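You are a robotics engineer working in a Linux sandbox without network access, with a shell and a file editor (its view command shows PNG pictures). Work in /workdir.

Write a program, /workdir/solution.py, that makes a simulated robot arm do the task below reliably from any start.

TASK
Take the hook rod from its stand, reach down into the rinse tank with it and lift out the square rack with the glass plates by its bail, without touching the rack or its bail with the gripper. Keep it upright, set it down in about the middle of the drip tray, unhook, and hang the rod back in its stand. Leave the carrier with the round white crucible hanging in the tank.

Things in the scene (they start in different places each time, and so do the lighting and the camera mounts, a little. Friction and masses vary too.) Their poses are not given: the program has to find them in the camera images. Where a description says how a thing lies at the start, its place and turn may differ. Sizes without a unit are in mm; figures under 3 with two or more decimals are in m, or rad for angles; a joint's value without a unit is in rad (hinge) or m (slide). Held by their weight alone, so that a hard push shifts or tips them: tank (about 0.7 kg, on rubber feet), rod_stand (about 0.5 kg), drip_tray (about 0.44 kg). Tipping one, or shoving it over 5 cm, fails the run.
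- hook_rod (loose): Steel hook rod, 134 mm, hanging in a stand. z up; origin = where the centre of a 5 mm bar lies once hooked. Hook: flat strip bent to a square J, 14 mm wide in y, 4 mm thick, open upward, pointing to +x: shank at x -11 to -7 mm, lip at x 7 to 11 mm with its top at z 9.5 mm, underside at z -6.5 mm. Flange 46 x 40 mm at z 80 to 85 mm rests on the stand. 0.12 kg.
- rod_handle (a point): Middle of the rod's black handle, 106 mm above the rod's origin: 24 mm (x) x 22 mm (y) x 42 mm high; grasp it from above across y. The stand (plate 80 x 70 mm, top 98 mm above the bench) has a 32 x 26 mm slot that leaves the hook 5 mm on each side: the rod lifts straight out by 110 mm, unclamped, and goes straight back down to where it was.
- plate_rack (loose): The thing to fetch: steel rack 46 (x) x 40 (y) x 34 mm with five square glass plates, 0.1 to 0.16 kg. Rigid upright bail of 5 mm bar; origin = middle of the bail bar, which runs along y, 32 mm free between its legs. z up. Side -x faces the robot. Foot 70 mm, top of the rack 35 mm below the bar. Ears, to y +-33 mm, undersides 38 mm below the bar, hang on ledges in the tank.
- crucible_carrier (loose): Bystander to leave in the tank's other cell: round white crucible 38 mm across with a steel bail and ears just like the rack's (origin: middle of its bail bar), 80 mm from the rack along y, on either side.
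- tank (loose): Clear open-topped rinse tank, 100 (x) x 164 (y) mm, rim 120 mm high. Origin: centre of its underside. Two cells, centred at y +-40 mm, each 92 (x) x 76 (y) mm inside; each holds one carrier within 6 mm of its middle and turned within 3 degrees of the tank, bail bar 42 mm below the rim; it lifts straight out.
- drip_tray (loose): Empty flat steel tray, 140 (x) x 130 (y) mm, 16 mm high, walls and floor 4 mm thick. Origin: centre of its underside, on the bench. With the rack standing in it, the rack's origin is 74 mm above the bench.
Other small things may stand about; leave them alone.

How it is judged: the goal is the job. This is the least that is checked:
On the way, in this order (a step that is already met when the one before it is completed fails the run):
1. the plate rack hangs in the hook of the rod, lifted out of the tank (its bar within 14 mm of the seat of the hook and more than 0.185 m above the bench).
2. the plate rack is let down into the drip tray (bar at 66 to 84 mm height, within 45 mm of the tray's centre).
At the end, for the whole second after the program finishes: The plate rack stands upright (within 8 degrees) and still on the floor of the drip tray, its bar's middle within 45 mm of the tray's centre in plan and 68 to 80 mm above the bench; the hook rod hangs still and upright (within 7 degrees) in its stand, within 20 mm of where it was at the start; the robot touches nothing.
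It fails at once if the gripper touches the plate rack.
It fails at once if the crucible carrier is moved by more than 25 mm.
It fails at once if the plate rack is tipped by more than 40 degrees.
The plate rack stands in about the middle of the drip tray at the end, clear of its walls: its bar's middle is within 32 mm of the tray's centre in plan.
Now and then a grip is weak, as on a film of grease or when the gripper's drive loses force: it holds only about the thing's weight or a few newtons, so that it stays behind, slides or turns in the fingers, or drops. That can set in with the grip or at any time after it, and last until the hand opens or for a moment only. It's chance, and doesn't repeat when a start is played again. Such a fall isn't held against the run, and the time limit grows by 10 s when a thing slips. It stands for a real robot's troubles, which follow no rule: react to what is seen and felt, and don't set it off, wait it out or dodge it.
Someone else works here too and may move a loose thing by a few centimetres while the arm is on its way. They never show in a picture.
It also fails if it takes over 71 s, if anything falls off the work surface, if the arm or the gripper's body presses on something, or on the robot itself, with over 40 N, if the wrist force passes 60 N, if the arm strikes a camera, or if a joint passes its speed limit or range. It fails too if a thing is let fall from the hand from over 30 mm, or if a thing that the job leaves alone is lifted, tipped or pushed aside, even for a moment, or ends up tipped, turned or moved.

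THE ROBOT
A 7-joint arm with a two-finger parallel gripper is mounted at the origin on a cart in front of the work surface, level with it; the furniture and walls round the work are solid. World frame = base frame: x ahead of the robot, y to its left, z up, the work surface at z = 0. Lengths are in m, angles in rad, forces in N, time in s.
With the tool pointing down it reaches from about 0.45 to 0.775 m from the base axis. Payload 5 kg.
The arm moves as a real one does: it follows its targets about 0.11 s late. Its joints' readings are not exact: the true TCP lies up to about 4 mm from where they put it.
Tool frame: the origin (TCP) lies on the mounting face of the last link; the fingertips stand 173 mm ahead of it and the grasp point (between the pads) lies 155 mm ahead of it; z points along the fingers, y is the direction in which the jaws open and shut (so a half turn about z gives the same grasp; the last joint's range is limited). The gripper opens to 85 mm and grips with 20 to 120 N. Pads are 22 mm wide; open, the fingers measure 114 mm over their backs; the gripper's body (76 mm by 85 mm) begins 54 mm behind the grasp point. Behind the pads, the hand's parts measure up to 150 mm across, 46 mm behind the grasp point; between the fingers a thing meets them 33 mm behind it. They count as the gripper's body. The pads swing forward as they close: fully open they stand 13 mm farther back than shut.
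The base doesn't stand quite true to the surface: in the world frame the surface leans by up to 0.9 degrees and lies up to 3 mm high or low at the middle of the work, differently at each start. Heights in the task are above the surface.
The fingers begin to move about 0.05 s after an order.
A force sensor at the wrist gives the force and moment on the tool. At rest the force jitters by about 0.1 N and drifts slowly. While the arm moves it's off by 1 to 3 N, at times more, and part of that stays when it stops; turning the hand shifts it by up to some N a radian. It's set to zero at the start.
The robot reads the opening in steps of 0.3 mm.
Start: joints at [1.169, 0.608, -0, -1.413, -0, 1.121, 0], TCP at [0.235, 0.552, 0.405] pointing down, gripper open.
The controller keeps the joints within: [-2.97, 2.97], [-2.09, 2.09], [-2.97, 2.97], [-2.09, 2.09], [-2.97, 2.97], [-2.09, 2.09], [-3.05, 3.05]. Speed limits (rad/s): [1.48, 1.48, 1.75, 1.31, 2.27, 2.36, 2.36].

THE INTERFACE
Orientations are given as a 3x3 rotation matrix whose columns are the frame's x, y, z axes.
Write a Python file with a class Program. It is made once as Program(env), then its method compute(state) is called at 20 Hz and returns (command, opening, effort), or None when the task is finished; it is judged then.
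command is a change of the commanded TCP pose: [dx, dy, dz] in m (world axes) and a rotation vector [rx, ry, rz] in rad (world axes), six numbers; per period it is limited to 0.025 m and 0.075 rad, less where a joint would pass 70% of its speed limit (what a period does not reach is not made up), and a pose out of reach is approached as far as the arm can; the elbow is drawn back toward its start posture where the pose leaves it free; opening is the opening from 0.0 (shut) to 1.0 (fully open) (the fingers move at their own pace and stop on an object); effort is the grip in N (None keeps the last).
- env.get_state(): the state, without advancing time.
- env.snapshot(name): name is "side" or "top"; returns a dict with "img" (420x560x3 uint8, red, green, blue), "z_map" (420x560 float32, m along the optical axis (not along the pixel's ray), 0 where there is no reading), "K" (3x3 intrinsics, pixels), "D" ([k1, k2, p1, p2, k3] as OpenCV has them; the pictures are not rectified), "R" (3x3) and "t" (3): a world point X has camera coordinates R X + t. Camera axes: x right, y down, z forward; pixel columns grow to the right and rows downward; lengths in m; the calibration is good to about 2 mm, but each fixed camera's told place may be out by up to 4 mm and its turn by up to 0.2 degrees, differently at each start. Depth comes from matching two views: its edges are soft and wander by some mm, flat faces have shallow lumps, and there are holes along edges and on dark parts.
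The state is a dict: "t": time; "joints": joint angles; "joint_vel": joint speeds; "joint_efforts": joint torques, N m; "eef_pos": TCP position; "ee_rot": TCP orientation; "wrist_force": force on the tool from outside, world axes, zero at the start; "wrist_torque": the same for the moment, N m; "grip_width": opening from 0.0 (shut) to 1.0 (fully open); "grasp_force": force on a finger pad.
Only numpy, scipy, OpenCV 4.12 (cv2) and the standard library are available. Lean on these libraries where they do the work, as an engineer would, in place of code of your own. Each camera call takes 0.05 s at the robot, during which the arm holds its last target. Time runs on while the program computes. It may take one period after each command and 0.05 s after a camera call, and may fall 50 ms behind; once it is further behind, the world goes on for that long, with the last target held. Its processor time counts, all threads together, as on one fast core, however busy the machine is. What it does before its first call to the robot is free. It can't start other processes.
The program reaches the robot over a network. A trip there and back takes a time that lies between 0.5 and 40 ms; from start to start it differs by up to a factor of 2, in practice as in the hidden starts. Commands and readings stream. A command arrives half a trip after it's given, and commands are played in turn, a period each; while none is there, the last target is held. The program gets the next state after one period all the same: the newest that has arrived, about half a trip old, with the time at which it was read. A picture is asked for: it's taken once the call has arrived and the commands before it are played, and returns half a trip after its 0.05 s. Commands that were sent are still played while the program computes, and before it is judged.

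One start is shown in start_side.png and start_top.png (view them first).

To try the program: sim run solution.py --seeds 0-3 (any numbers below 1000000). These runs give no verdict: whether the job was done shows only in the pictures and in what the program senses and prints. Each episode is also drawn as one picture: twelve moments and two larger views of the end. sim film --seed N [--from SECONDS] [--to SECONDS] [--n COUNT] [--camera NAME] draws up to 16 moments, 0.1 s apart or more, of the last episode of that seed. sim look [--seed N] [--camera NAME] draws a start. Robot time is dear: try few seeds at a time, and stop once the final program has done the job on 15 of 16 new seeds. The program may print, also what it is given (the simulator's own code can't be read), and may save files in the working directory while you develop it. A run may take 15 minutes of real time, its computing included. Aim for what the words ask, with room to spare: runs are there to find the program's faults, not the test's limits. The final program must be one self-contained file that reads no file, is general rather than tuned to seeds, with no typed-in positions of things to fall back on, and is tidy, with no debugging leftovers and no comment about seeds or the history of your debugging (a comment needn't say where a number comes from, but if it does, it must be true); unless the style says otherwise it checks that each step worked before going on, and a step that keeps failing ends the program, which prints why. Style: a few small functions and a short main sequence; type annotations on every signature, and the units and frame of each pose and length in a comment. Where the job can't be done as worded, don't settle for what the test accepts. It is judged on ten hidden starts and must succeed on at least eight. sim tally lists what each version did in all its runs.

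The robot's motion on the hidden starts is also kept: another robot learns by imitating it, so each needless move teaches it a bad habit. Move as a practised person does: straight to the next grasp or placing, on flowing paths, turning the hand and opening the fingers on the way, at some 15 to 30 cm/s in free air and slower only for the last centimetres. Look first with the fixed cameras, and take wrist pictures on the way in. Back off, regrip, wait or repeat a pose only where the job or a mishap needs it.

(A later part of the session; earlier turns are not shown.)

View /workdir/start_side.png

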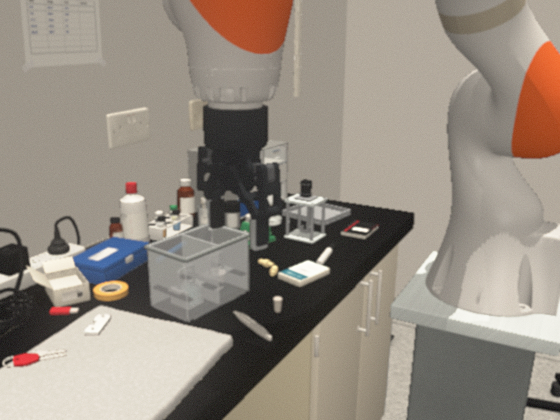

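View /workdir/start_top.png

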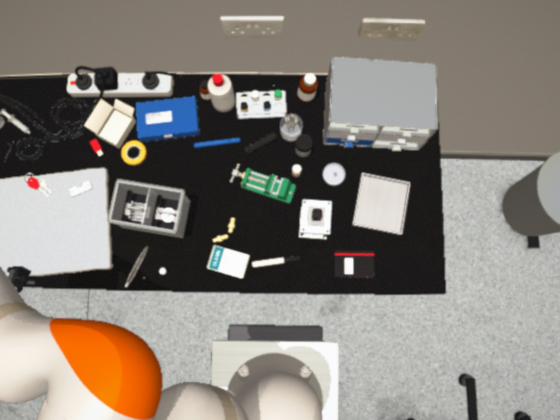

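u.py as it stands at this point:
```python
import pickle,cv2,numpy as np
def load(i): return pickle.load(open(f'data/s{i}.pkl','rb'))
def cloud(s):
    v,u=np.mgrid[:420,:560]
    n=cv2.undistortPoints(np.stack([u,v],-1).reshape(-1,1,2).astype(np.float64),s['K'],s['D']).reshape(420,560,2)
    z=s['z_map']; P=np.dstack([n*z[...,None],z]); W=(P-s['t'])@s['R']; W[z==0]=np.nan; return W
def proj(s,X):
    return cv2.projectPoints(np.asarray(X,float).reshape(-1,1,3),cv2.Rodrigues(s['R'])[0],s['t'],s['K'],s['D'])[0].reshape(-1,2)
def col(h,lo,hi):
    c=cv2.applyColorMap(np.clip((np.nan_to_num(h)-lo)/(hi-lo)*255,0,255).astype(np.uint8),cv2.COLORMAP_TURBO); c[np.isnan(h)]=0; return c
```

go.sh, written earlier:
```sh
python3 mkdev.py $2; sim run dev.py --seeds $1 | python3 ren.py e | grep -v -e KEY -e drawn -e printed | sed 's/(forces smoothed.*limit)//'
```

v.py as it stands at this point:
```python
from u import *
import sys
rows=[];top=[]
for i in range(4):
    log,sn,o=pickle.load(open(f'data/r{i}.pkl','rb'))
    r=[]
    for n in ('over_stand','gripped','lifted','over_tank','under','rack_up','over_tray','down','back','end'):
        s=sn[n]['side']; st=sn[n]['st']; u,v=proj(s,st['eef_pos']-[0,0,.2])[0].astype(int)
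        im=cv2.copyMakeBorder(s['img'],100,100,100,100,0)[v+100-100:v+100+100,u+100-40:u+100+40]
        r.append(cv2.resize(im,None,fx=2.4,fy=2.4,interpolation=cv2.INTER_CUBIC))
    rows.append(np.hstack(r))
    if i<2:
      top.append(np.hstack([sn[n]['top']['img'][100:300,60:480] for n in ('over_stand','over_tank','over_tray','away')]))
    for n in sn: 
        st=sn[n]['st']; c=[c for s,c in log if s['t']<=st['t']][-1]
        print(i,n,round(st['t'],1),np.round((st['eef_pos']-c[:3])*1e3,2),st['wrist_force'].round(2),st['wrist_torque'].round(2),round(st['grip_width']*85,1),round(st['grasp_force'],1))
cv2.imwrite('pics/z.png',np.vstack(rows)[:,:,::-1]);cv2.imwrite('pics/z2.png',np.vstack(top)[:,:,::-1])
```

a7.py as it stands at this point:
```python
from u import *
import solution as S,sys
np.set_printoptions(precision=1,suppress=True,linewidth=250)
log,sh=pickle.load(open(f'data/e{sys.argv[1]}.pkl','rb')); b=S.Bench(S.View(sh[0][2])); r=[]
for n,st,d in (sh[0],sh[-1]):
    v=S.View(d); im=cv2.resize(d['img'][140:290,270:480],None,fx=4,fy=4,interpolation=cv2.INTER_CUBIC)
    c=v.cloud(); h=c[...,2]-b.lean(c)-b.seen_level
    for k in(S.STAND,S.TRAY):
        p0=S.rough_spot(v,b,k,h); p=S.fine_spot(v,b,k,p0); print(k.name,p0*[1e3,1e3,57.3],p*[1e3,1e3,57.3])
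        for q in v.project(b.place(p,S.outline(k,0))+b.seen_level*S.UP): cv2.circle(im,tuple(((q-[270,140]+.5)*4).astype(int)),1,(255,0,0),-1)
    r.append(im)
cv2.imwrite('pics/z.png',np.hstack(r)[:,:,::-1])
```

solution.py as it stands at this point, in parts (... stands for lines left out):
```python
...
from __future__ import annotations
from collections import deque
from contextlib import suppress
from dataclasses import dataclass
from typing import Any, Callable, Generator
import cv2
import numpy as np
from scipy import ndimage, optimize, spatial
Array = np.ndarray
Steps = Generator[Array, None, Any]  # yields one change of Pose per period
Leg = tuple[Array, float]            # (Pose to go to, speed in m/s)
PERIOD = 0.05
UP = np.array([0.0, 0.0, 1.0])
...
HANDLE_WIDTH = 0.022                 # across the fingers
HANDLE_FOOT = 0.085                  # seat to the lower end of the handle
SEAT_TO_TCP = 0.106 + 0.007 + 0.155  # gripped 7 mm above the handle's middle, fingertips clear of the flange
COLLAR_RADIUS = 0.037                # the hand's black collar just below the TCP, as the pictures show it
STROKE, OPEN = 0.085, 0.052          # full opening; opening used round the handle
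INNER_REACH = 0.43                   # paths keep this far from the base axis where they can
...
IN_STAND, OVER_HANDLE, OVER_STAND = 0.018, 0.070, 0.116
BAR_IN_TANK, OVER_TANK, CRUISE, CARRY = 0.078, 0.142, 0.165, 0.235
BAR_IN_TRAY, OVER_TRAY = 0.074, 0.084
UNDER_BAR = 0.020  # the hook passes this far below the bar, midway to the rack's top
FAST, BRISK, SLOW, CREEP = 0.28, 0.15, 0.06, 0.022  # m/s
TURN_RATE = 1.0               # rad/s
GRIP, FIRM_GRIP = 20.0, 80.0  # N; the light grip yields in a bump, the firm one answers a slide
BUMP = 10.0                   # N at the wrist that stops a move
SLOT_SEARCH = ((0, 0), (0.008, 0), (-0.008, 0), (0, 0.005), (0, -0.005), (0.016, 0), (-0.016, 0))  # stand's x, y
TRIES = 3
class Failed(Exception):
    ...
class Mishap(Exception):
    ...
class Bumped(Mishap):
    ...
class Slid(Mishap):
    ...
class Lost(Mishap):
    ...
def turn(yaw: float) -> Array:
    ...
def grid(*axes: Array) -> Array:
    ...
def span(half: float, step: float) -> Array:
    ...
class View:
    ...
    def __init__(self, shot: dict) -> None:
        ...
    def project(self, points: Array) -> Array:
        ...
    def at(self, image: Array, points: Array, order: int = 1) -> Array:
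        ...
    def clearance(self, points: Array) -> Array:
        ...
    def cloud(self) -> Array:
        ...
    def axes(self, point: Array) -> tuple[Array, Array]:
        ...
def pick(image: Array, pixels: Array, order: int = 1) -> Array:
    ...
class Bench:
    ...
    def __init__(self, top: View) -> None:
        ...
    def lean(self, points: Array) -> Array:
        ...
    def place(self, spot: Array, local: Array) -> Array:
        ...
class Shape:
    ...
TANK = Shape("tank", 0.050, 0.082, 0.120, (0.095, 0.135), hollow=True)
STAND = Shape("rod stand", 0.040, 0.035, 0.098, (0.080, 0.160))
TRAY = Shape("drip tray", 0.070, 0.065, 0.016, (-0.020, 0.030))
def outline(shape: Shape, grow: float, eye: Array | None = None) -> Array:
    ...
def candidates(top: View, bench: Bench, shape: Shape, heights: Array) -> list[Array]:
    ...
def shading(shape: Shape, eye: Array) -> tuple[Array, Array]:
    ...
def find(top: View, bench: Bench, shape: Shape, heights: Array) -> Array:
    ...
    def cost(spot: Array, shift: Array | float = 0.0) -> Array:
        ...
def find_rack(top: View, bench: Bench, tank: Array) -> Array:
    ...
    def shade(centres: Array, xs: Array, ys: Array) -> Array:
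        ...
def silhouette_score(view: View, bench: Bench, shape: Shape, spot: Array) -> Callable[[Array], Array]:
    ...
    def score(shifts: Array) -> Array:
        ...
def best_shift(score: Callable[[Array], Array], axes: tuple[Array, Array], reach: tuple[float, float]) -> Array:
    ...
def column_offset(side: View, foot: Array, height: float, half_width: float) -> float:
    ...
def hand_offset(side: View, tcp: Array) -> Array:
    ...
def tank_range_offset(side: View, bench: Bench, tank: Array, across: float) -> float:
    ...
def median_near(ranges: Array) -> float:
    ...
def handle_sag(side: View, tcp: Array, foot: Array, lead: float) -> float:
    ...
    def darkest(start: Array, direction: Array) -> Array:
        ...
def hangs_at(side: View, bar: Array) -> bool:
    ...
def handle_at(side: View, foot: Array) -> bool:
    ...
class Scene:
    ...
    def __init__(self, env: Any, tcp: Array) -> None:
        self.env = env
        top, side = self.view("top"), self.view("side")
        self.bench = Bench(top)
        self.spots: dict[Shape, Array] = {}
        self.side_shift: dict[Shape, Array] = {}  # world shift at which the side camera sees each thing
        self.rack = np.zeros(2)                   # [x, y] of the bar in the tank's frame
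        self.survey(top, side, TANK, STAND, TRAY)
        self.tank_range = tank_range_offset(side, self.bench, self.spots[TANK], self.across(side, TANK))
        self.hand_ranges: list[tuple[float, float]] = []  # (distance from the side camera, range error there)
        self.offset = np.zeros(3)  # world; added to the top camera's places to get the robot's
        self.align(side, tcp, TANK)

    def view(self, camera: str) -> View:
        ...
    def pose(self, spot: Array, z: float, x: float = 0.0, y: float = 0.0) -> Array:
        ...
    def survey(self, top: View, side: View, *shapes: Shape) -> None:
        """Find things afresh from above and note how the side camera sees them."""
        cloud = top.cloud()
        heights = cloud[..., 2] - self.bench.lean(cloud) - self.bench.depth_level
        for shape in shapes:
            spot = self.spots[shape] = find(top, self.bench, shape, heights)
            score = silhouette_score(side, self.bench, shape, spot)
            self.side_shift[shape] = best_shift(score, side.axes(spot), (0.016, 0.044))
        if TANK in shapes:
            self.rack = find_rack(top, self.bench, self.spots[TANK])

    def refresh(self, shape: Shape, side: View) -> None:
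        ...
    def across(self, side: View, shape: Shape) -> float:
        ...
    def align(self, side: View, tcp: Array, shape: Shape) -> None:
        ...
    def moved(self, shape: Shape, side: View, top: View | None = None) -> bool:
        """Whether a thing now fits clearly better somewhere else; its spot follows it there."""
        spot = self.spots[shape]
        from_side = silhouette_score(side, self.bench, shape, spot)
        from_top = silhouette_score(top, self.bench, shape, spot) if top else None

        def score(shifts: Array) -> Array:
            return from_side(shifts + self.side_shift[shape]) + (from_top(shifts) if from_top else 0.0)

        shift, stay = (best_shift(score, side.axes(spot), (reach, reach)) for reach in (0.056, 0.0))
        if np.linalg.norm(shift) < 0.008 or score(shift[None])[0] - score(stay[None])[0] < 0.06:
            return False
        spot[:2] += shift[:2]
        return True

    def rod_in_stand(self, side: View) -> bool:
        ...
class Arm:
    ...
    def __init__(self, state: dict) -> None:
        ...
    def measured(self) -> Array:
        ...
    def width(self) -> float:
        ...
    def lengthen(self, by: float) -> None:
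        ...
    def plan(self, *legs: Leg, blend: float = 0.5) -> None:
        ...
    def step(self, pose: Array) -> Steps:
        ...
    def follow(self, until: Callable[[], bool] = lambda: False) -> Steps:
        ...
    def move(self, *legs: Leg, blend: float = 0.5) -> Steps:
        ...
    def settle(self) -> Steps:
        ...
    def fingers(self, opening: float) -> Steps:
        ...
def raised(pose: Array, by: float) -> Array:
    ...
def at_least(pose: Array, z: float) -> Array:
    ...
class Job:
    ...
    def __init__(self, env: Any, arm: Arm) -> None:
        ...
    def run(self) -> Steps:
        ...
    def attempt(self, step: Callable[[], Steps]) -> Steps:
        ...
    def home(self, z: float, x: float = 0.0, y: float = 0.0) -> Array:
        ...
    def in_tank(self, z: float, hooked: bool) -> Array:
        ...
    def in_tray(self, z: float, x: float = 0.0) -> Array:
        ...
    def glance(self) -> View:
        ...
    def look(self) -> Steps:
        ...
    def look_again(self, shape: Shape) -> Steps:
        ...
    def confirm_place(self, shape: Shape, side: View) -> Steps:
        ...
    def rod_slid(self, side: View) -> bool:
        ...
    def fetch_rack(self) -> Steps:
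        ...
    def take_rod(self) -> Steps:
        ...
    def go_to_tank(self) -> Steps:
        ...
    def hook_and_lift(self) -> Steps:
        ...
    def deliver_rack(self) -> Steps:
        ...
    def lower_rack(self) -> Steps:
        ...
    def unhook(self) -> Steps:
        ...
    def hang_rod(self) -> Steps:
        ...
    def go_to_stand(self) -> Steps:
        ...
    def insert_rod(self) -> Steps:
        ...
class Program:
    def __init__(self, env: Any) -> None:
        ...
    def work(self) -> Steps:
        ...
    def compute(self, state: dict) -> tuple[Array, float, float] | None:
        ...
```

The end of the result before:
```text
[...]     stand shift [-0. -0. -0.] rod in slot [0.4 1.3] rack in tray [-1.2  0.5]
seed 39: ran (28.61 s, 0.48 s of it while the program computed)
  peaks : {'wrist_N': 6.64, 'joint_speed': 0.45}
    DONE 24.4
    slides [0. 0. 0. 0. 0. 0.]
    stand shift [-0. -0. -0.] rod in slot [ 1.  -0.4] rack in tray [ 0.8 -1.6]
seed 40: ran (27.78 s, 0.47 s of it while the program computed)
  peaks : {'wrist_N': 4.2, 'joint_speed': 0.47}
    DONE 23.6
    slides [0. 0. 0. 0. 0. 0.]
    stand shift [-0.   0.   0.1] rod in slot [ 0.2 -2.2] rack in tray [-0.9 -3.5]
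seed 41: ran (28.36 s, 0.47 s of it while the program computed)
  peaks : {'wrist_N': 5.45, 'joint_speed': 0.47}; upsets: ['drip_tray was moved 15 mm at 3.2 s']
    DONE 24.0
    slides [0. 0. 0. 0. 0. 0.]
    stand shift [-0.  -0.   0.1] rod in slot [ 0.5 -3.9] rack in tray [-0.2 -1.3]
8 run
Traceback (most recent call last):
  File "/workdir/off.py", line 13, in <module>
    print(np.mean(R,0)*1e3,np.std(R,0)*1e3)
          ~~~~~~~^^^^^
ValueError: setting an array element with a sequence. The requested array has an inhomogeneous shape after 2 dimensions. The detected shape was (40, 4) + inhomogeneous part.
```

```bash
cd /workdir; python3 - <<'E'
from u import *
import solution as S,glob
class E:
    def __init__(s,t,d): s.d={'top':t,'side':d}
    def snapshot(s,n): return s.d[n]
o=[]
for f in sorted(glob.glob('data/[der]*.pkl')):
    p=pickle.load(open(f,'rb'))
    if len(p)==3: t,d,h=p[1]['start']['top'],p[1]['start']['side'],p[1]['over_stand']['side']
    else: t,d,h=[x[2] for x in p[1][:3]]
    sc=S.Scene(E(t,d),p[0][0][0]['eef_pos']); v=S.View(h); r=v.axes(sc.spots[S.STAND])[0]
    o.append('%s %.1f %.1f %d%d'%(f[5:-4],(sc.across(v,S.STAND)-sc.side_shift[S.STAND]@r)*1e3,(sc.across(v,S.STAND)-sc.across(v,S.TANK))*1e3,sc.rod_in_stand(v),sc.moved(S.STAND,v)))
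print(' | '.join(o))
E
sim run solution.py --seeds 100-107 | sed 's/(forces smoothed.*limit)//'
```

```text
d10 -0.4 -0.4 10 | d11 -0.1 -1.6 10 | d12 0.1 -0.9 10 | d13 -2.5 0.5 10 | d14 -1.1 -4.1 10 | d15 0.9 3.4 10 | d16 -5.0 -2.5 10 | d17 -0.5 0.5 10 | d18 4.0 1.5 10 | d19 -1.9 0.6 10 | d20 1.5 0.5 10 | d21 -2.0 -2.5 10 | d4 1.1 -3.4 10 | d5 1.6 1.6 10 | d6 1.3 3.8 10 | d7 0.8 2.8 10 | d8 -0.9 -0.9 10 | d9 -3.0 -2.5 10 | e22 -0.5 -1.0 10 | e23 -0.9 -0.9 10 | e24 3.9 3.9 10 | e25 -2.0 -1.5 10 | e26 0.6 -3.9 10 | e27 -0.5 5.5 10 | e28 1.1 2.1 10 | e29 -1.7 -1.2 10 | e30 0.0 0.0 10 | e31 1.1 4.1 10 | e32 -1.0 1.5 10 | e33 3.4 -0.1 10 | e34 3.6 3.6 10 | e35 0.9 1.9 10 | e36 -0.7 0.8 10 | e37 -1.5 1.0 10 | e38 2.5 2.0 10 | e39 -2.9 -1.9 10 | e40 -2.5 0.0 10 | e41 -0.1 0.9 10 | r0 -1.1 -0.1 10 | r1 -1.9 -1.9 10 | r2 3.1 2.1 10 | r3 2.8 3.8 10
seed 100: ran (25.49 s, 0.34 s of it while the program computed)
  peaks : {'wrist_N': 3.34, 'joint_speed': 0.45}
seed 101: ran (24.5 s, 0.33 s of it while the program computed)
  peaks : {'wrist_N': 3.38, 'joint_speed': 0.49}
seed 102: ran (24.17 s, 0.29 s of it while the program computed)
  peaks : {'wrist_N': 3.97, 'joint_speed': 0.45}; upsets: ['drip_tray was moved 26 mm at 3.4 s']
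seed 103: ran (25.04 s, 0.29 s of it while the program computed)
  peaks : {'wrist_N': 4.85, 'joint_speed': 0.58}; upsets: ['drip_tray was moved 18 mm at 3.1 s']
seed 104: ran (25.4 s, 0.28 s of it while the program computed)
  peaks : {'wrist_N': 5.03, 'joint_speed': 0.45}
seed 105: ran (24.93 s, 0.28 s of it while the program computed)
  peaks : {'wrist_N': 3.35, 'joint_speed': 0.47}; upsets: ['drip_tray was moved 29 mm at 4.7 s']
seed 106: ran (25.57 s, 0.28 s of it while the program computed)
  peaks : {'wrist_N': 7.17, 'joint_speed': 0.51}
seed 107: ran (24.28 s, 0.28 s of it while the program computed)
  peaks : {'wrist_N': 4.05, 'joint_speed': 0.59}
seed 100 drawn, picture: /workdir/pics/film_105_100.png
seed 101 drawn, picture: /workdir/pics/film_105_101.png
seed 102 drawn, picture: /workdir/pics/film_105_102.png
seed 103 drawn, picture: /workdir/pics/film_105_103.png
seed 104 drawn, picture: /workdir/pics/film_105_104.png
seed 105 drawn, picture: /workdir/pics/film_105_105.png
seed 106 drawn, picture: /workdir/pics/film_105_106.png
seed 107 drawn, picture: /workdir/pics/film_105_107.png
8 run
```

```bash
cd /workdir; sim run solution.py --seeds 108-115 | grep -v drawn | sed 's/(forces smoothed.*limit)//'; python3 - <<'E'
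import cv2,glob,numpy as np
T=[]
for s in range(100,116):
    im=cv2.imread(sorted(glob.glob(f'pics/film_*_{s}.png'))[-1]); a=np.hstack([im[800:990,280:500],cv2.resize(im[830:970,830:1030],(271,190),interpolation=cv2.INTER_CUBIC)]); cv2.putText(a,str(s),(3,15),0,.5,(0,255,255)); T.append(a)
cv2.imwrite('pics/z.png',np.vstack([np.hstack(T[i*4:i*4+4]) for i in range(4)]))
E
```

View /workdir/pics/z.png

```text
seed 108: ran (24.87 s, 0.28 s of it while the program computed)
  peaks : {'wrist_N': 8.31, 'joint_speed': 0.47}; upsets: ['drip_tray was moved 27 mm at 14.0 s']
seed 109: ran (25.95 s, 0.3 s of it while the program computed)
  peaks : {'wrist_N': 4.67, 'joint_speed': 0.42}
seed 110: ran (25.63 s, 0.32 s of it while the program computed)
  peaks : {'wrist_N': 4.89, 'joint_speed': 0.45}
seed 111: ran (24.94 s, 0.28 s of it while the program computed)
  peaks : {'wrist_N': 3.14, 'joint_speed': 0.49}
seed 112: ran (15.47 s, 0.22 s of it while the program computed)
  peaks : {'wrist_N': 2.3, 'joint_speed': 0.46}
  printed:
    take_rod: the rod stand had been moved
    take_rod: the rod stand had been moved
    take_rod: the rod stand had been moved
    Stopped: take_rod failed 3 times
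seed 113: ran (25.02 s, 0.34 s of it while the program computed)
  peaks : {'wrist_N': 3.45, 'joint_speed': 0.47}
seed 114: ran (25.57 s, 0.24 s of it while the program computed)
  peaks : {'wrist_N': 4.9, 'joint_speed': 0.45}
seed 115: ran (24.98 s, 0.27 s of it while the program computed)
  peaks : {'wrist_N': 3.31, 'joint_speed': 0.45}
8 run
```

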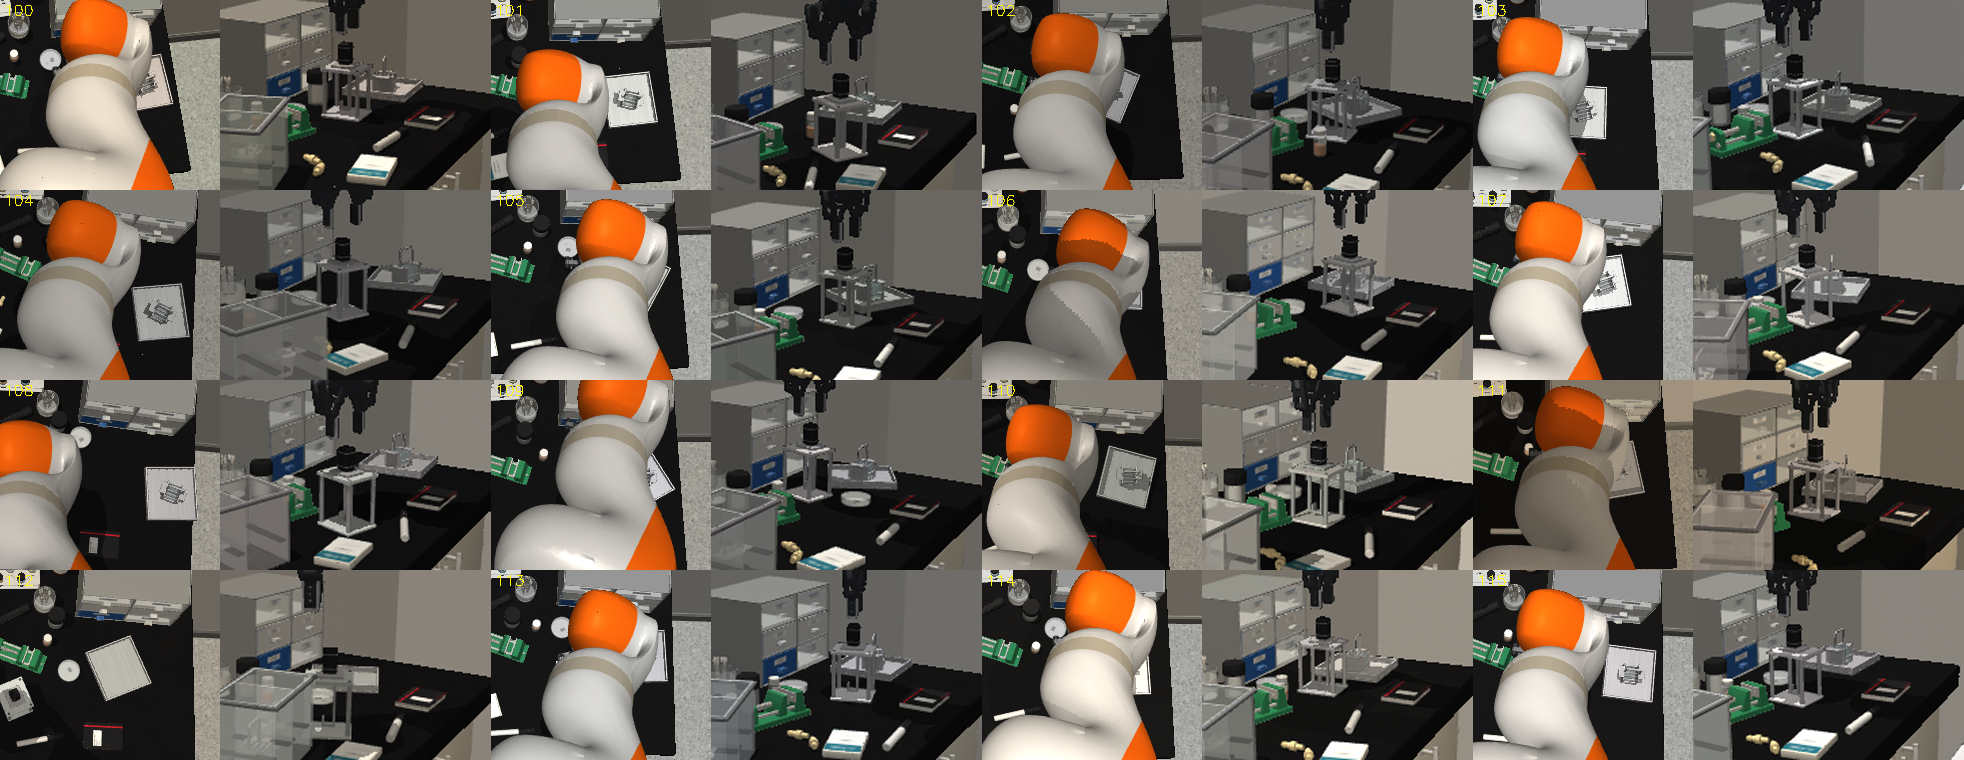

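```bash
cd /workdir; bash go.sh 112 2>&1 | tail -8; cat > a11.py <<'E'
from u import *
import solution as S,glob
np.set_printoptions(precision=2,suppress=True,linewidth=220)
class E:
    def __init__(s,t,d): s.d={'top':t,'side':d}
    def snapshot(s,n): return s.d[n]
def g(sc,k,side,d=np.zeros(3)):
    sp=sc.spots[k]+d; a=S.silhouette_score(side,sc.bench,k,sp); f=lambda x:a(x+sc.side_shift[k]); sh,st=(S.best_shift(f,side.axes(sp),(r,r)) for r in(.056,0)); return f(st[None])[0],f(sh[None])[0],sh
rng=np.random.default_rng(0)
for f in sorted(glob.glob('data/[de]*.pkl')):
    p=pickle.load(open(f,'rb')); t,d,h=[x[2] for x in p[1][:3]]; sc=S.Scene(E(t,d),p[0][0][0]['eef_pos']); V=[S.View(x[2]) for x in p[1] if x[0]=='side']; o=[]
    for k in(S.STAND,S.TANK):
        r=g(sc,k,V[0])[0]; a=rng.uniform(0,6.28); o+=[k.name,round(r,2),np.array([g(sc,k,v)[0]/r for v in (V[1],V[2],V[-3])]),'gain %.2f'%(g(sc,k,V[1])[1]-g(sc,k,V[1])[0]),'if moved %.2f'%(g(sc,k,V[1],.02*np.array([np.cos(a),np.sin(a),0]))[0]/r)]
    print(f[5:-4],*o)
    if '112' in f:
        print(sc.side_shift,g(sc,S.STAND,V[1])); cv2.imwrite('pics/z.png',np.hstack([cv2.resize(x['img'][150:300,220:400],None,fx=4,fy=4,interpolation=cv2.INTER_CUBIC) for x in(d,h)])[:,:,::-1])
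E
python3 a11.py
```

View /workdir/pics/z.png

```text
seed 112: ran (26.13 s, 0.55 s of it while the program computed)
  peaks : {'wrist_N': 4.62, 'joint_speed': 0.46}
    DONE 22.3
    slides [0.  0.5 0.  0.  0.  0.5]
    stand shift [ 0.  -0.1  0. ] rod in slot [-0.1 -0.8] rack in tray [ 2.  -2.1]
1 run
d10 rod stand 0.34 [1.   1.   1.06] gain 0.00 if moved 0.51 tank 0.32 [1.07 1.07 1.01] gain 0.00 if moved 0.29
d11 rod stand 0.31 [1.01 1.   1.  ] gain 0.00 if moved 0.21 tank 0.48 [1.03 1.03 1.03] gain 0.00 if moved 0.25
d12 rod stand 0.51 [1.05 1.04 0.96] gain 0.00 if moved 0.50 tank 0.51 [1.03 1.03 1.03] gain 0.00 if moved 0.36
d13 rod stand 0.5 [1.13 1.12 1.03] gain 0.00 if moved 0.56 tank 0.47 [1.   1.01 1.  ] gain 0.00 if moved 0.44
d14 rod stand 0.51 [0.88 0.88 0.9 ] gain 0.00 if moved 0.38 tank 0.54 [0.99 0.99 0.99] gain 0.00 if moved 0.23
d15 rod stand 0.6 [0.98 0.94 0.93] gain 0.00 if moved 0.66 tank 0.48 [1.01 1.   0.97] gain 0.00 if moved 0.25
d16 rod stand 0.36 [1.11 1.15 1.21] gain 0.01 if moved 0.56 tank 0.45 [1.   1.   1.07] gain 0.00 if moved 0.35
d17 rod stand 0.57 [1.   1.   0.93] gain 0.00 if moved 0.05 tank 0.51 [1.03 1.02 1.05] gain 0.00 if moved 0.10
d18 rod stand 0.43 [0.86 0.88 0.97] gain 0.00 if moved 0.40 tank 0.53 [1.   1.01 1.07] gain 0.00 if moved 0.13
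d19 rod stand 0.52 [0.89 0.88 0.88] gain 0.00 if moved 0.52 tank 0.64 [1.01 1.01 1.01] gain 0.00 if moved 0.14
d20 rod stand 0.63 [1.   0.96 0.93] gain 0.00 if moved 0.16 tank 0.55 [1.01 1.03 1.03] gain 0.00 if moved 0.10
d21 rod stand 0.33 [0.84 0.87 0.83] gain 0.00 if moved 0.49 tank 0.53 [1.03 1.03 1.03] gain 0.00 if moved 0.45
d4 rod stand 0.5 [1.07 1.11 1.01] gain 0.00 if moved 0.04 tank 0.35 [1.02 1.01 1.01] gain 0.00 if moved 0.28
d5 rod stand 0.55 [1.05 1.03 1.04] gain 0.00 if moved 0.21 tank 0.51 [1.01 1.   1.03] gain 0.00 if moved 0.23
d6 rod stand 0.58 [0.97 0.99 0.96] gain 0.00 if moved 0.20 tank 0.46 [1.   1.   1.04] gain 0.00 if moved 0.37
d7 rod stand 0.42 [1.13 1.14 0.94] gain 0.00 if moved 0.68 tank 0.44 [1.02 1.02 1.03] gain 0.00 if moved 0.47
d8 rod stand 0.39 [0.94 0.89 0.85] gain 0.00 if moved 0.23 tank 0.35 [1.13 1.14 1.15] gain 0.00 if moved 0.38
d9 rod stand 0.38 [0.95 0.97 0.91] gain 0.00 if moved 0.42 tank 0.36 [1.   1.   1.07] gain 0.00 if moved 0.22
e112 rod stand 0.36 [1.02 1.   1.01] gain 0.06 if moved 0.21 tank 0.55 [1.02 1.02 1.03] gain 0.00 if moved 0.64
{Shape(name='tank', half_x=0.05, half_y=0.082, height=0.12, band=(0.095, 0.135), hollow=True): array([-0.  , -0.01,  0.  ]), Shape(name='rod stand', half_x=0.04, half_y=0.035, height=0.098, band=(0.08, 0.16), hollow=False): array([-0.  , -0.01,  0.  ]), Shape(name='drip tray', half_x=0.07, half_y=0.065, height=0.016, band=(-0.02, 0.03), hollow=False): array([-0.  , -0.03,  0.  ])} (np.float32(0.36598048), np.float32(0.42495358), array([-0.02, -0.06,  0.  ]))
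e22 rod stand 0.4 [1.03 1.03 1.02] gain 0.00 if moved 0.17 tank 0.37 [1.01 1.02 1.05] gain 0.00 if moved 0.41
e23 rod stand 0.66 [0.98 1.04 0.97] gain 0.00 if moved 0.51 tank 0.56 [1.   1.02 1.01] gain 0.00 if moved 0.24
e24 rod stand 0.41 [0.98 0.95 1.  ] gain 0.00 if moved 0.09 tank 0.57 [1.   1.01 0.98] gain 0.00 if moved 0.45
e25 rod stand 0.46 [1.14 1.14 1.09] gain 0.00 if moved 0.45 tank 0.43 [1.   0.99 1.  ] gain 0.00 if moved 0.49
e26 rod stand 0.34 [0.86 0.91 0.81] gain 0.00 if moved 0.34 tank 0.65 [1.04 1.05 1.02] gain 0.00 if moved 0.14
e27 rod stand 0.37 [0.98 1.01 1.  ] gain 0.00 if moved 0.41 tank 0.51 [0.99 1.   0.97] gain 0.00 if moved 0.52
e28 rod stand 0.63 [0.97 0.97 0.95] gain 0.00 if moved 0.54 tank 0.45 [1.   1.   0.99] gain 0.00 if moved 0.41
e29 rod stand 0.33 [1.   1.02 0.97] gain 0.00 if moved 0.51 tank 0.39 [1.01 0.99 1.04] gain 0.00 if moved 0.28
e30 rod stand 0.56 [0.96 0.94 0.93] gain 0.00 if moved 0.53 tank 0.6 [0.97 0.97 0.99] gain 0.00 if moved 0.12
e31 rod stand 0.58 [0.94 0.99 0.9 ] gain 0.00 if moved 0.32 tank 0.44 [0.99 0.99 1.02] gain 0.00 if moved 0.40
e32 rod stand 0.31 [0.99 0.87 1.03] gain 0.00 if moved 0.58 tank 0.49 [1.01 1.04 1.03] gain 0.00 if moved 0.28
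e33 rod stand 0.25 [1.18 1.12 1.12] gain 0.00 if moved 0.48 tank 0.34 [1.04 1.04 1.03] gain 0.00 if moved 0.23
e34 rod stand 0.4 [1.24 1.08 1.21] gain 0.00 if moved 0.75 tank 0.33 [1.03 1.03 1.  ] gain 0.00 if moved 0.20
e35 rod stand 0.58 [0.83 0.97 0.94] gain 0.00 if moved 0.46 tank 0.59 [1.14 1.2  1.07] gain 0.00 if moved 0.39
e36 rod stand 0.48 [0.98 0.92 0.99] gain 0.00 if moved 0.28 tank 0.42 [1.03 1.03 1.01] gain 0.00 if moved 0.35
e37 rod stand 0.17 [1.04 0.8  0.97] gain 0.00 if moved 0.53 tank 0.39 [1.11 1.12 1.14] gain 0.00 if moved 0.32
e38 rod stand 0.54 [1.03 0.97 1.  ] gain 0.00 if moved 0.25 tank 0.46 [0.99 1.03 0.98] gain 0.00 if moved 0.37
e39 rod stand 0.38 [0.9  0.95 0.88] gain 0.00 if moved 0.24 tank 0.28 [1.06 1.09 1.08] gain 0.00 if moved 0.19
e40 rod stand 0.56 [0.99 0.98 0.95] gain 0.00 if moved 0.59 tank 0.53 [1.01 1.01 1.01] gain 0.00 if moved 0.17
e41 rod stand 0.34 [0.95 0.84 0.95] gain 0.00 if moved 0.23 tank 0.41 [1.   1.   1.04] gain 0.00 if moved 0.42
```

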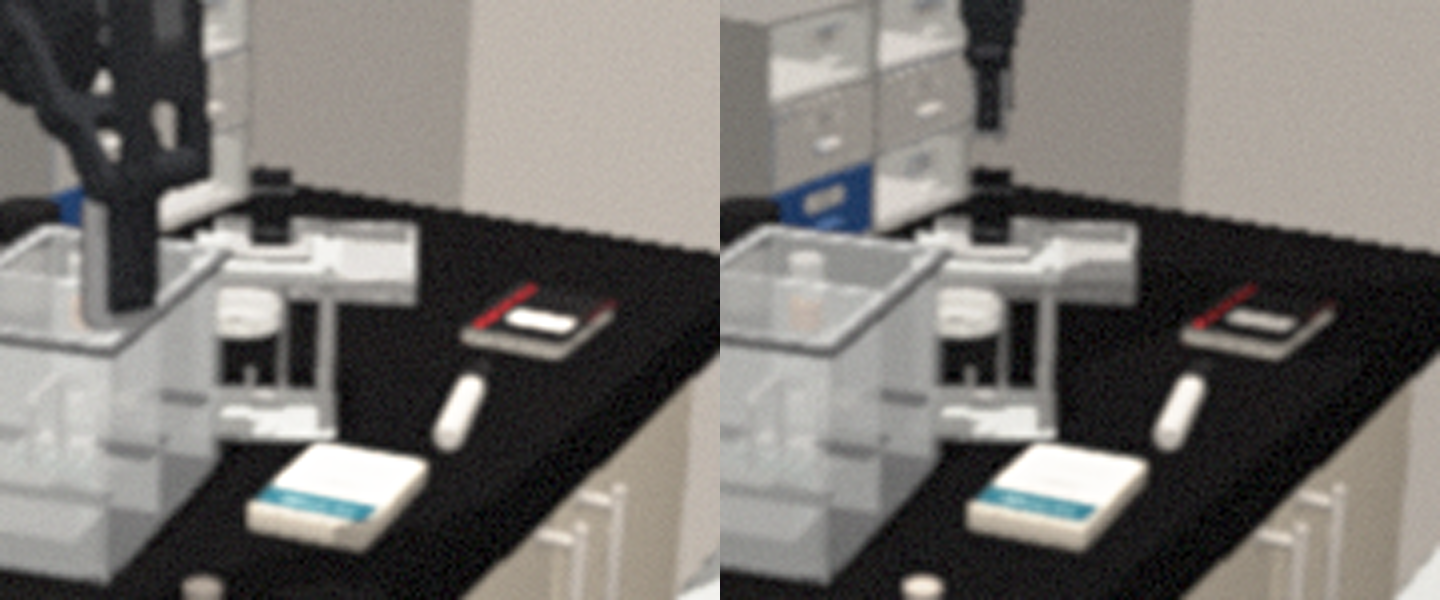

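```bash
cd /workdir; python3 - <<'E'
s=open('solution.py').read()
def rep(a,b):
    global s
    assert s.count(a)==1,a
    s=s.replace(a,b)
rep('''        self.rack = np.zeros(2)  ''','''        self.side_fit: dict[Shape, float] = {}    # how well its silhouette fitted there
        self.rack = np.zeros(2)  ''')
rep('''(0.016, 0.044))
''','''(0.016, 0.044))
            self.side_fit[shape] = score(self.side_shift[shape][None])[0]
''')
rep(s[s.index('        """Whether a thing now fits'):s.index("        spot[:2] += shift")],'''        """Whether a thing has left its Spot and fits clearly better nearby; the Spot follows it there."""
        spot = self.spots[shape]
        from_side = silhouette_score(side, self.bench, shape, spot)
        from_top = silhouette_score(top, self.bench, shape, spot) if top else lambda shifts: np.zeros(len(shifts))

        def score(shifts: Array) -> Array:
            return from_side(shifts + self.side_shift[shape]) + from_top(shifts)

        stay, shift = both = np.array([best_shift(score, side.axes(spot), (reach, reach)) for reach in (0.0, 0.056)])
        faded = from_side(both + self.side_shift[shape])[0] < 0.75 * self.side_fit[shape]
        left = faded or np.diff(from_top(both))[0] > 0.1  # a better fit alone may be a neighbour's outline
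        if not left or np.linalg.norm(shift) < 0.008 or np.diff(score(both))[0] < 0.06:
            return False
''')
rep("stay, shift = both = np.array(","both = np.array(")
rep("for reach in (0.0, 0.056)])\n","for reach in (0.0, 0.056)])\n        shift = both[1]  # both[0] is the best fit within a few mm of the Spot\n")
open('solution.py','w').write(s)
E
cat > a12.py <<'E'
from u import *
import solution as S,glob
np.set_printoptions(precision=0,suppress=True,linewidth=220)
class E:
    def __init__(s,t,d): s.d={'top':t,'side':d}
    def snapshot(s,n): return s.d[n]
rng=np.random.default_rng(0); ERR=[];FP=0;det={S.STAND:[],S.TANK:[]}
for f in sorted(glob.glob('data/[de]*.pkl')):
    p=pickle.load(open(f,'rb')); sh=p[1]; sc=S.Scene(E(sh[0][2],sh[1][2]),p[0][0][0]['eef_pos']); V=[S.View(x[2]) for x in sh]
    for k,v in((S.STAND,V[2]),(S.TANK,V[3])):
        sp=sc.spots[k].copy(); FP+=sc.moved(k,v)
        for _ in range(3):
            a=rng.uniform(0,6.28); sc.spots[k]=sp+rng.uniform(.015,.04)*np.array([np.cos(a),np.sin(a),0]); det[k].append(sc.moved(k,v))
        sc.spots[k]=sp
    T=[i for i,x in enumerate(sh) if x[0]=='top']; low=[i for i in T if sh[i][1]['eef_pos'][1]<-.1]
    if not low: continue
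    sc.survey(V[T[1]],V[T[1]-1],S.TRAY); i=low[0]; m=sc.moved(S.TRAY,V[i-1],V[i]); sp=sc.spots[S.TRAY].copy(); e=[]
    for _ in range(10):
        a=rng.uniform(0,6.28); sc.spots[S.TRAY]=sp+rng.uniform(.015,.04)*np.array([np.cos(a),np.sin(a),0]); sc.moved(S.TRAY,V[i-1],V[i]); e.append(np.linalg.norm(sc.spots[S.TRAY]-sp)*1e3)
    ERR+=e; print(f[5:-4],m,round(max(e)),end=' | ')
print('\nfalse',FP,{k.name:np.mean(v) for k,v in det.items()},'tray err pct',np.percentile(ERR,[50,90,99,100]))
E
python3 a12.py
```

```text
d10 False 4 | d11 False 3 | d12 False 3 | d13 False 2 | d14 False 2 | d15 False 2 | d16 False 3 | d17 False 3 | d18 True 1 | d19 False 1 | d20 False 2 | d21 False 3 | d4 False 3 | d5 False 3 | d6 False 2 | d7 False 3 | d8 True 1 | d9 True 0 | e112 False 3 | e22 False 4 | e23 True 1 | e24 True 15 | e25 False 2 | e26 False 1 | e28 False 3 | e29 False 3 | e30 False 3 | e31 False 3 | e32 False 2 | e33 False 3 | e34 False 1 | e35 False 2 | e36 False 3 | e37 False 3 | e38 False 3 | e39 False 3 | e40 False 2 | e41 False 3 | 
false 0 {'rod stand': np.float64(1.0), 'tank': np.float64(1.0)} tray err pct [ 2.  3.  4. 15.]
```

```bash
cd /workdir; for r in 112 200-207 208-215; do sim run solution.py --seeds $r | grep -v drawn | sed 's/(forces smoothed.*limit)//'; done; python3 - <<'E'
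import cv2,glob,os,numpy as np
T=[]
for s in range(200,216):
    im=cv2.imread(max(glob.glob(f'pics/film_*_{s}.png'),key=os.path.getmtime)); a=np.hstack([im[800:990,280:500],cv2.resize(im[830:970,830:1030],(271,190),interpolation=cv2.INTER_CUBIC)]); cv2.putText(a,str(s),(3,15),0,.5,(0,255,255)); T.append(a)
cv2.imwrite('pics/z.png',np.vstack([np.hstack(T[i*4:i*4+4]) for i in range(4)]))
E
```

View /workdir/pics/z.png

```text
seed 112: ran (23.58 s, 0.28 s of it while the program computed)
  peaks : {'wrist_N': 4.43, 'joint_speed': 0.46}
1 run
seed 200: ran (24.51 s, 0.28 s of it while the program computed)
  peaks : {'wrist_N': 4.36, 'joint_speed': 0.46}
seed 201: ran (25.07 s, 0.32 s of it while the program computed)
  peaks : {'wrist_N': 6.55, 'joint_speed': 0.45}
seed 202: ran (24.68 s, 0.3 s of it while the program computed)
  peaks : {'wrist_N': 5.57, 'joint_speed': 0.46}
seed 203: ran (25.24 s, 0.3 s of it while the program computed)
  peaks : {'wrist_N': 5.41, 'joint_speed': 0.46}; upsets: ['drip_tray was moved 23 mm at 15.4 s']
seed 204: ran (25.02 s, 0.28 s of it while the program computed)
  peaks : {'wrist_N': 7.25, 'joint_speed': 0.48}
seed 205: ran (25.5 s, 0.28 s of it while the program computed)
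  peaks : {'wrist_N': 3.25, 'joint_speed': 0.47}; upsets: ['drip_tray was moved 21 mm at 4.3 s']
seed 206: ran (25.33 s, 0.28 s of it while the program computed)
  peaks : {'wrist_N': 2.97, 'joint_speed': 0.46}; upsets: ['drip_tray was moved 22 mm at 15.9 s']
seed 207: ran (24.42 s, 0.28 s of it while the program computed)
  peaks : {'wrist_N': 3.44, 'joint_speed': 0.48}; upsets: ['drip_tray was moved 16 mm at 3.2 s']
8 run
seed 208: ran (25.3 s, 0.28 s of it while the program computed)
  peaks : {'wrist_N': 3.65, 'joint_speed': 0.46}
seed 209: ran (24.4 s, 0.28 s of it while the program computed)
  peaks : {'wrist_N': 3.22, 'joint_speed': 0.54}
seed 210: ran (24.72 s, 0.27 s of it while the program computed)
  peaks : {'wrist_N': 5.73, 'joint_speed': 0.49}; upsets: ['drip_tray was moved 23 mm at 14.8 s']
seed 211: ran (24.84 s, 0.32 s of it while the program computed)
  peaks : {'wrist_N': 5.84, 'joint_speed': 0.47}; upsets: ['drip_tray was moved 22 mm at 15.0 s']
seed 212: ran (24.71 s, 0.26 s of it while the program computed)
  peaks : {'wrist_N': 3.14, 'joint_speed': 0.49}
seed 213: ran (25.09 s, 0.31 s of it while the program computed)
  peaks : {'wrist_N': 4.76, 'joint_speed': 0.48}
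seed 214: ran (25.07 s, 0.28 s of it while the program computed)
  peaks : {'wrist_N': 5.22, 'joint_speed': 0.49}; upsets: ['drip_tray was moved 24 mm at 14.6 s']
seed 215: ran (24.92 s, 0.3 s of it while the program computed)
  peaks : {'wrist_N': 4.77, 'joint_speed': 0.47}; upsets: ['drip_tray was moved 25 mm at 14.5 s']
8 run
```

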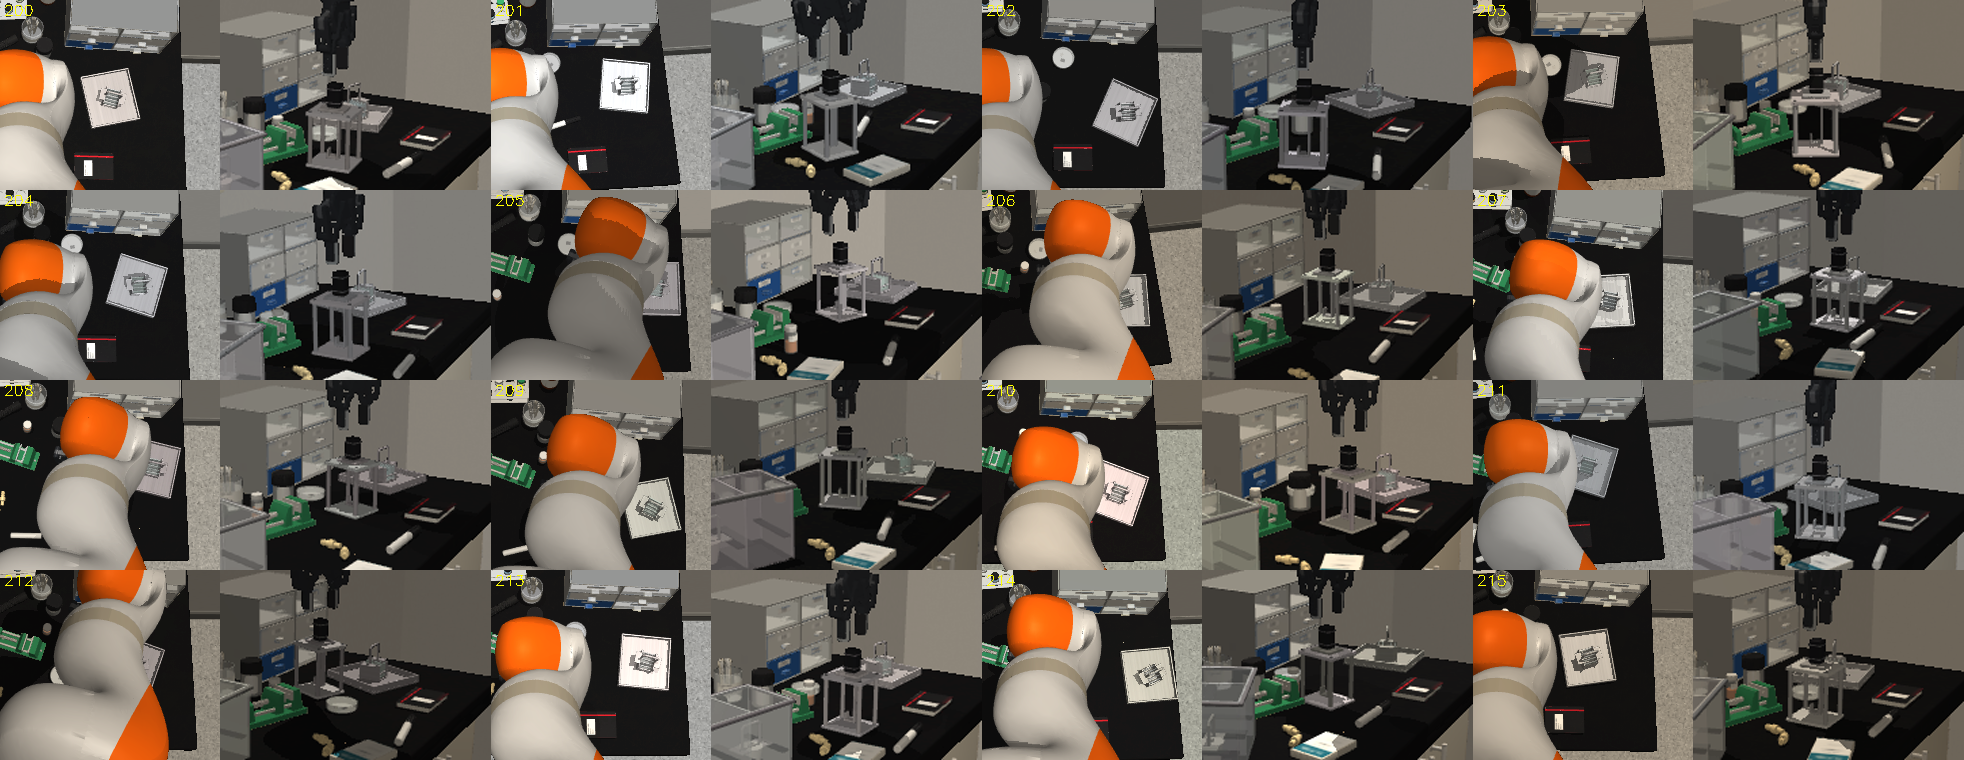

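```bash
cd /workdir; python3 - <<'E'
import ast
t=ast.parse(open('solution.py').read())
print([f.name for f in ast.walk(t) if isinstance(f,ast.FunctionDef) and (f.returns is None or any(a.annotation is None and a.arg!='self' for a in f.args.args))])
E
grep -n -i -E "seed|open\(|pickle|debug" solution.py; grep -n "print(" solution.py; wc -l solution.py; mkdir -p dev; mv a*.py cap.py dev.py faults.py go.sh mkdev.py off.py p1.py p2.py proto.py ren.py u.py v.py data dev/; rm -rf __pycache__; ls; sim tally | tail -30
```

```text
[]
580:                print(f"{step.__name__}: {mishap}")
763:            print(f"hang_rod: {lost}")
813:            print(f"Stopped: {reason}")
815 solution.py
dev
pics
solution.py
start_side.png
start_top.png
versions 1-9: 80 runs
version 10, dev.py: 1 runs, on seeds 26; peak wrist force 3 N, highest fall 1 mm, largest shift of a thing to be left alone 1 mm
version 11, dev.py: 1 runs, on seeds 27; peak wrist force 6 N, highest fall 44 mm, largest shift of a thing to be left alone 304 mm
version 12, dev.py: 1 runs, on seeds 28; peak wrist force 5 N, highest fall 7 mm, largest shift of a thing to be left alone 1 mm
version 13, dev.py: 1 runs, on seeds 29; peak wrist force 4 N, highest fall 1 mm, largest shift of a thing to be left alone 2 mm
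version 14, dev.py: 1 runs, on seeds 30; peak wrist force 4 N, highest fall 1 mm, largest shift of a thing to be left alone 5 mm
version 15, dev.py: 1 runs, on seeds 31; peak wrist force 4 N, highest fall 1 mm, largest shift of a thing to be left alone 3 mm
version 16, dev.py: 1 runs, on seeds 32; peak wrist force 61 N, highest fall 1 mm, largest shift of a thing to be left alone 86 mm
version 17, dev.py: 1 runs, on seeds 32; peak wrist force 54 N, highest fall 1 mm, largest shift of a thing to be left alone 8 mm
version 18, dev.py: 1 runs, on seeds 33; peak wrist force 3 N, highest fall 2 mm, largest shift of a thing to be left alone 1 mm
version 19, dev.py: 9 runs, on seeds 34-41,112; peak wrist force 7 N, highest fall 1 mm, largest shift of a thing to be left alone 4 mm
version 20, solution.py: 16 runs, on seeds 100-115; peak wrist force 8 N, highest fall 1 mm, largest shift of a thing to be left alone 5 mm
version 21, solution.py as it stands: 17 runs, on seeds 112,200-215; peak wrist force 7 N, highest fall 1 mm, largest shift of a thing to be left alone 6 mm
```

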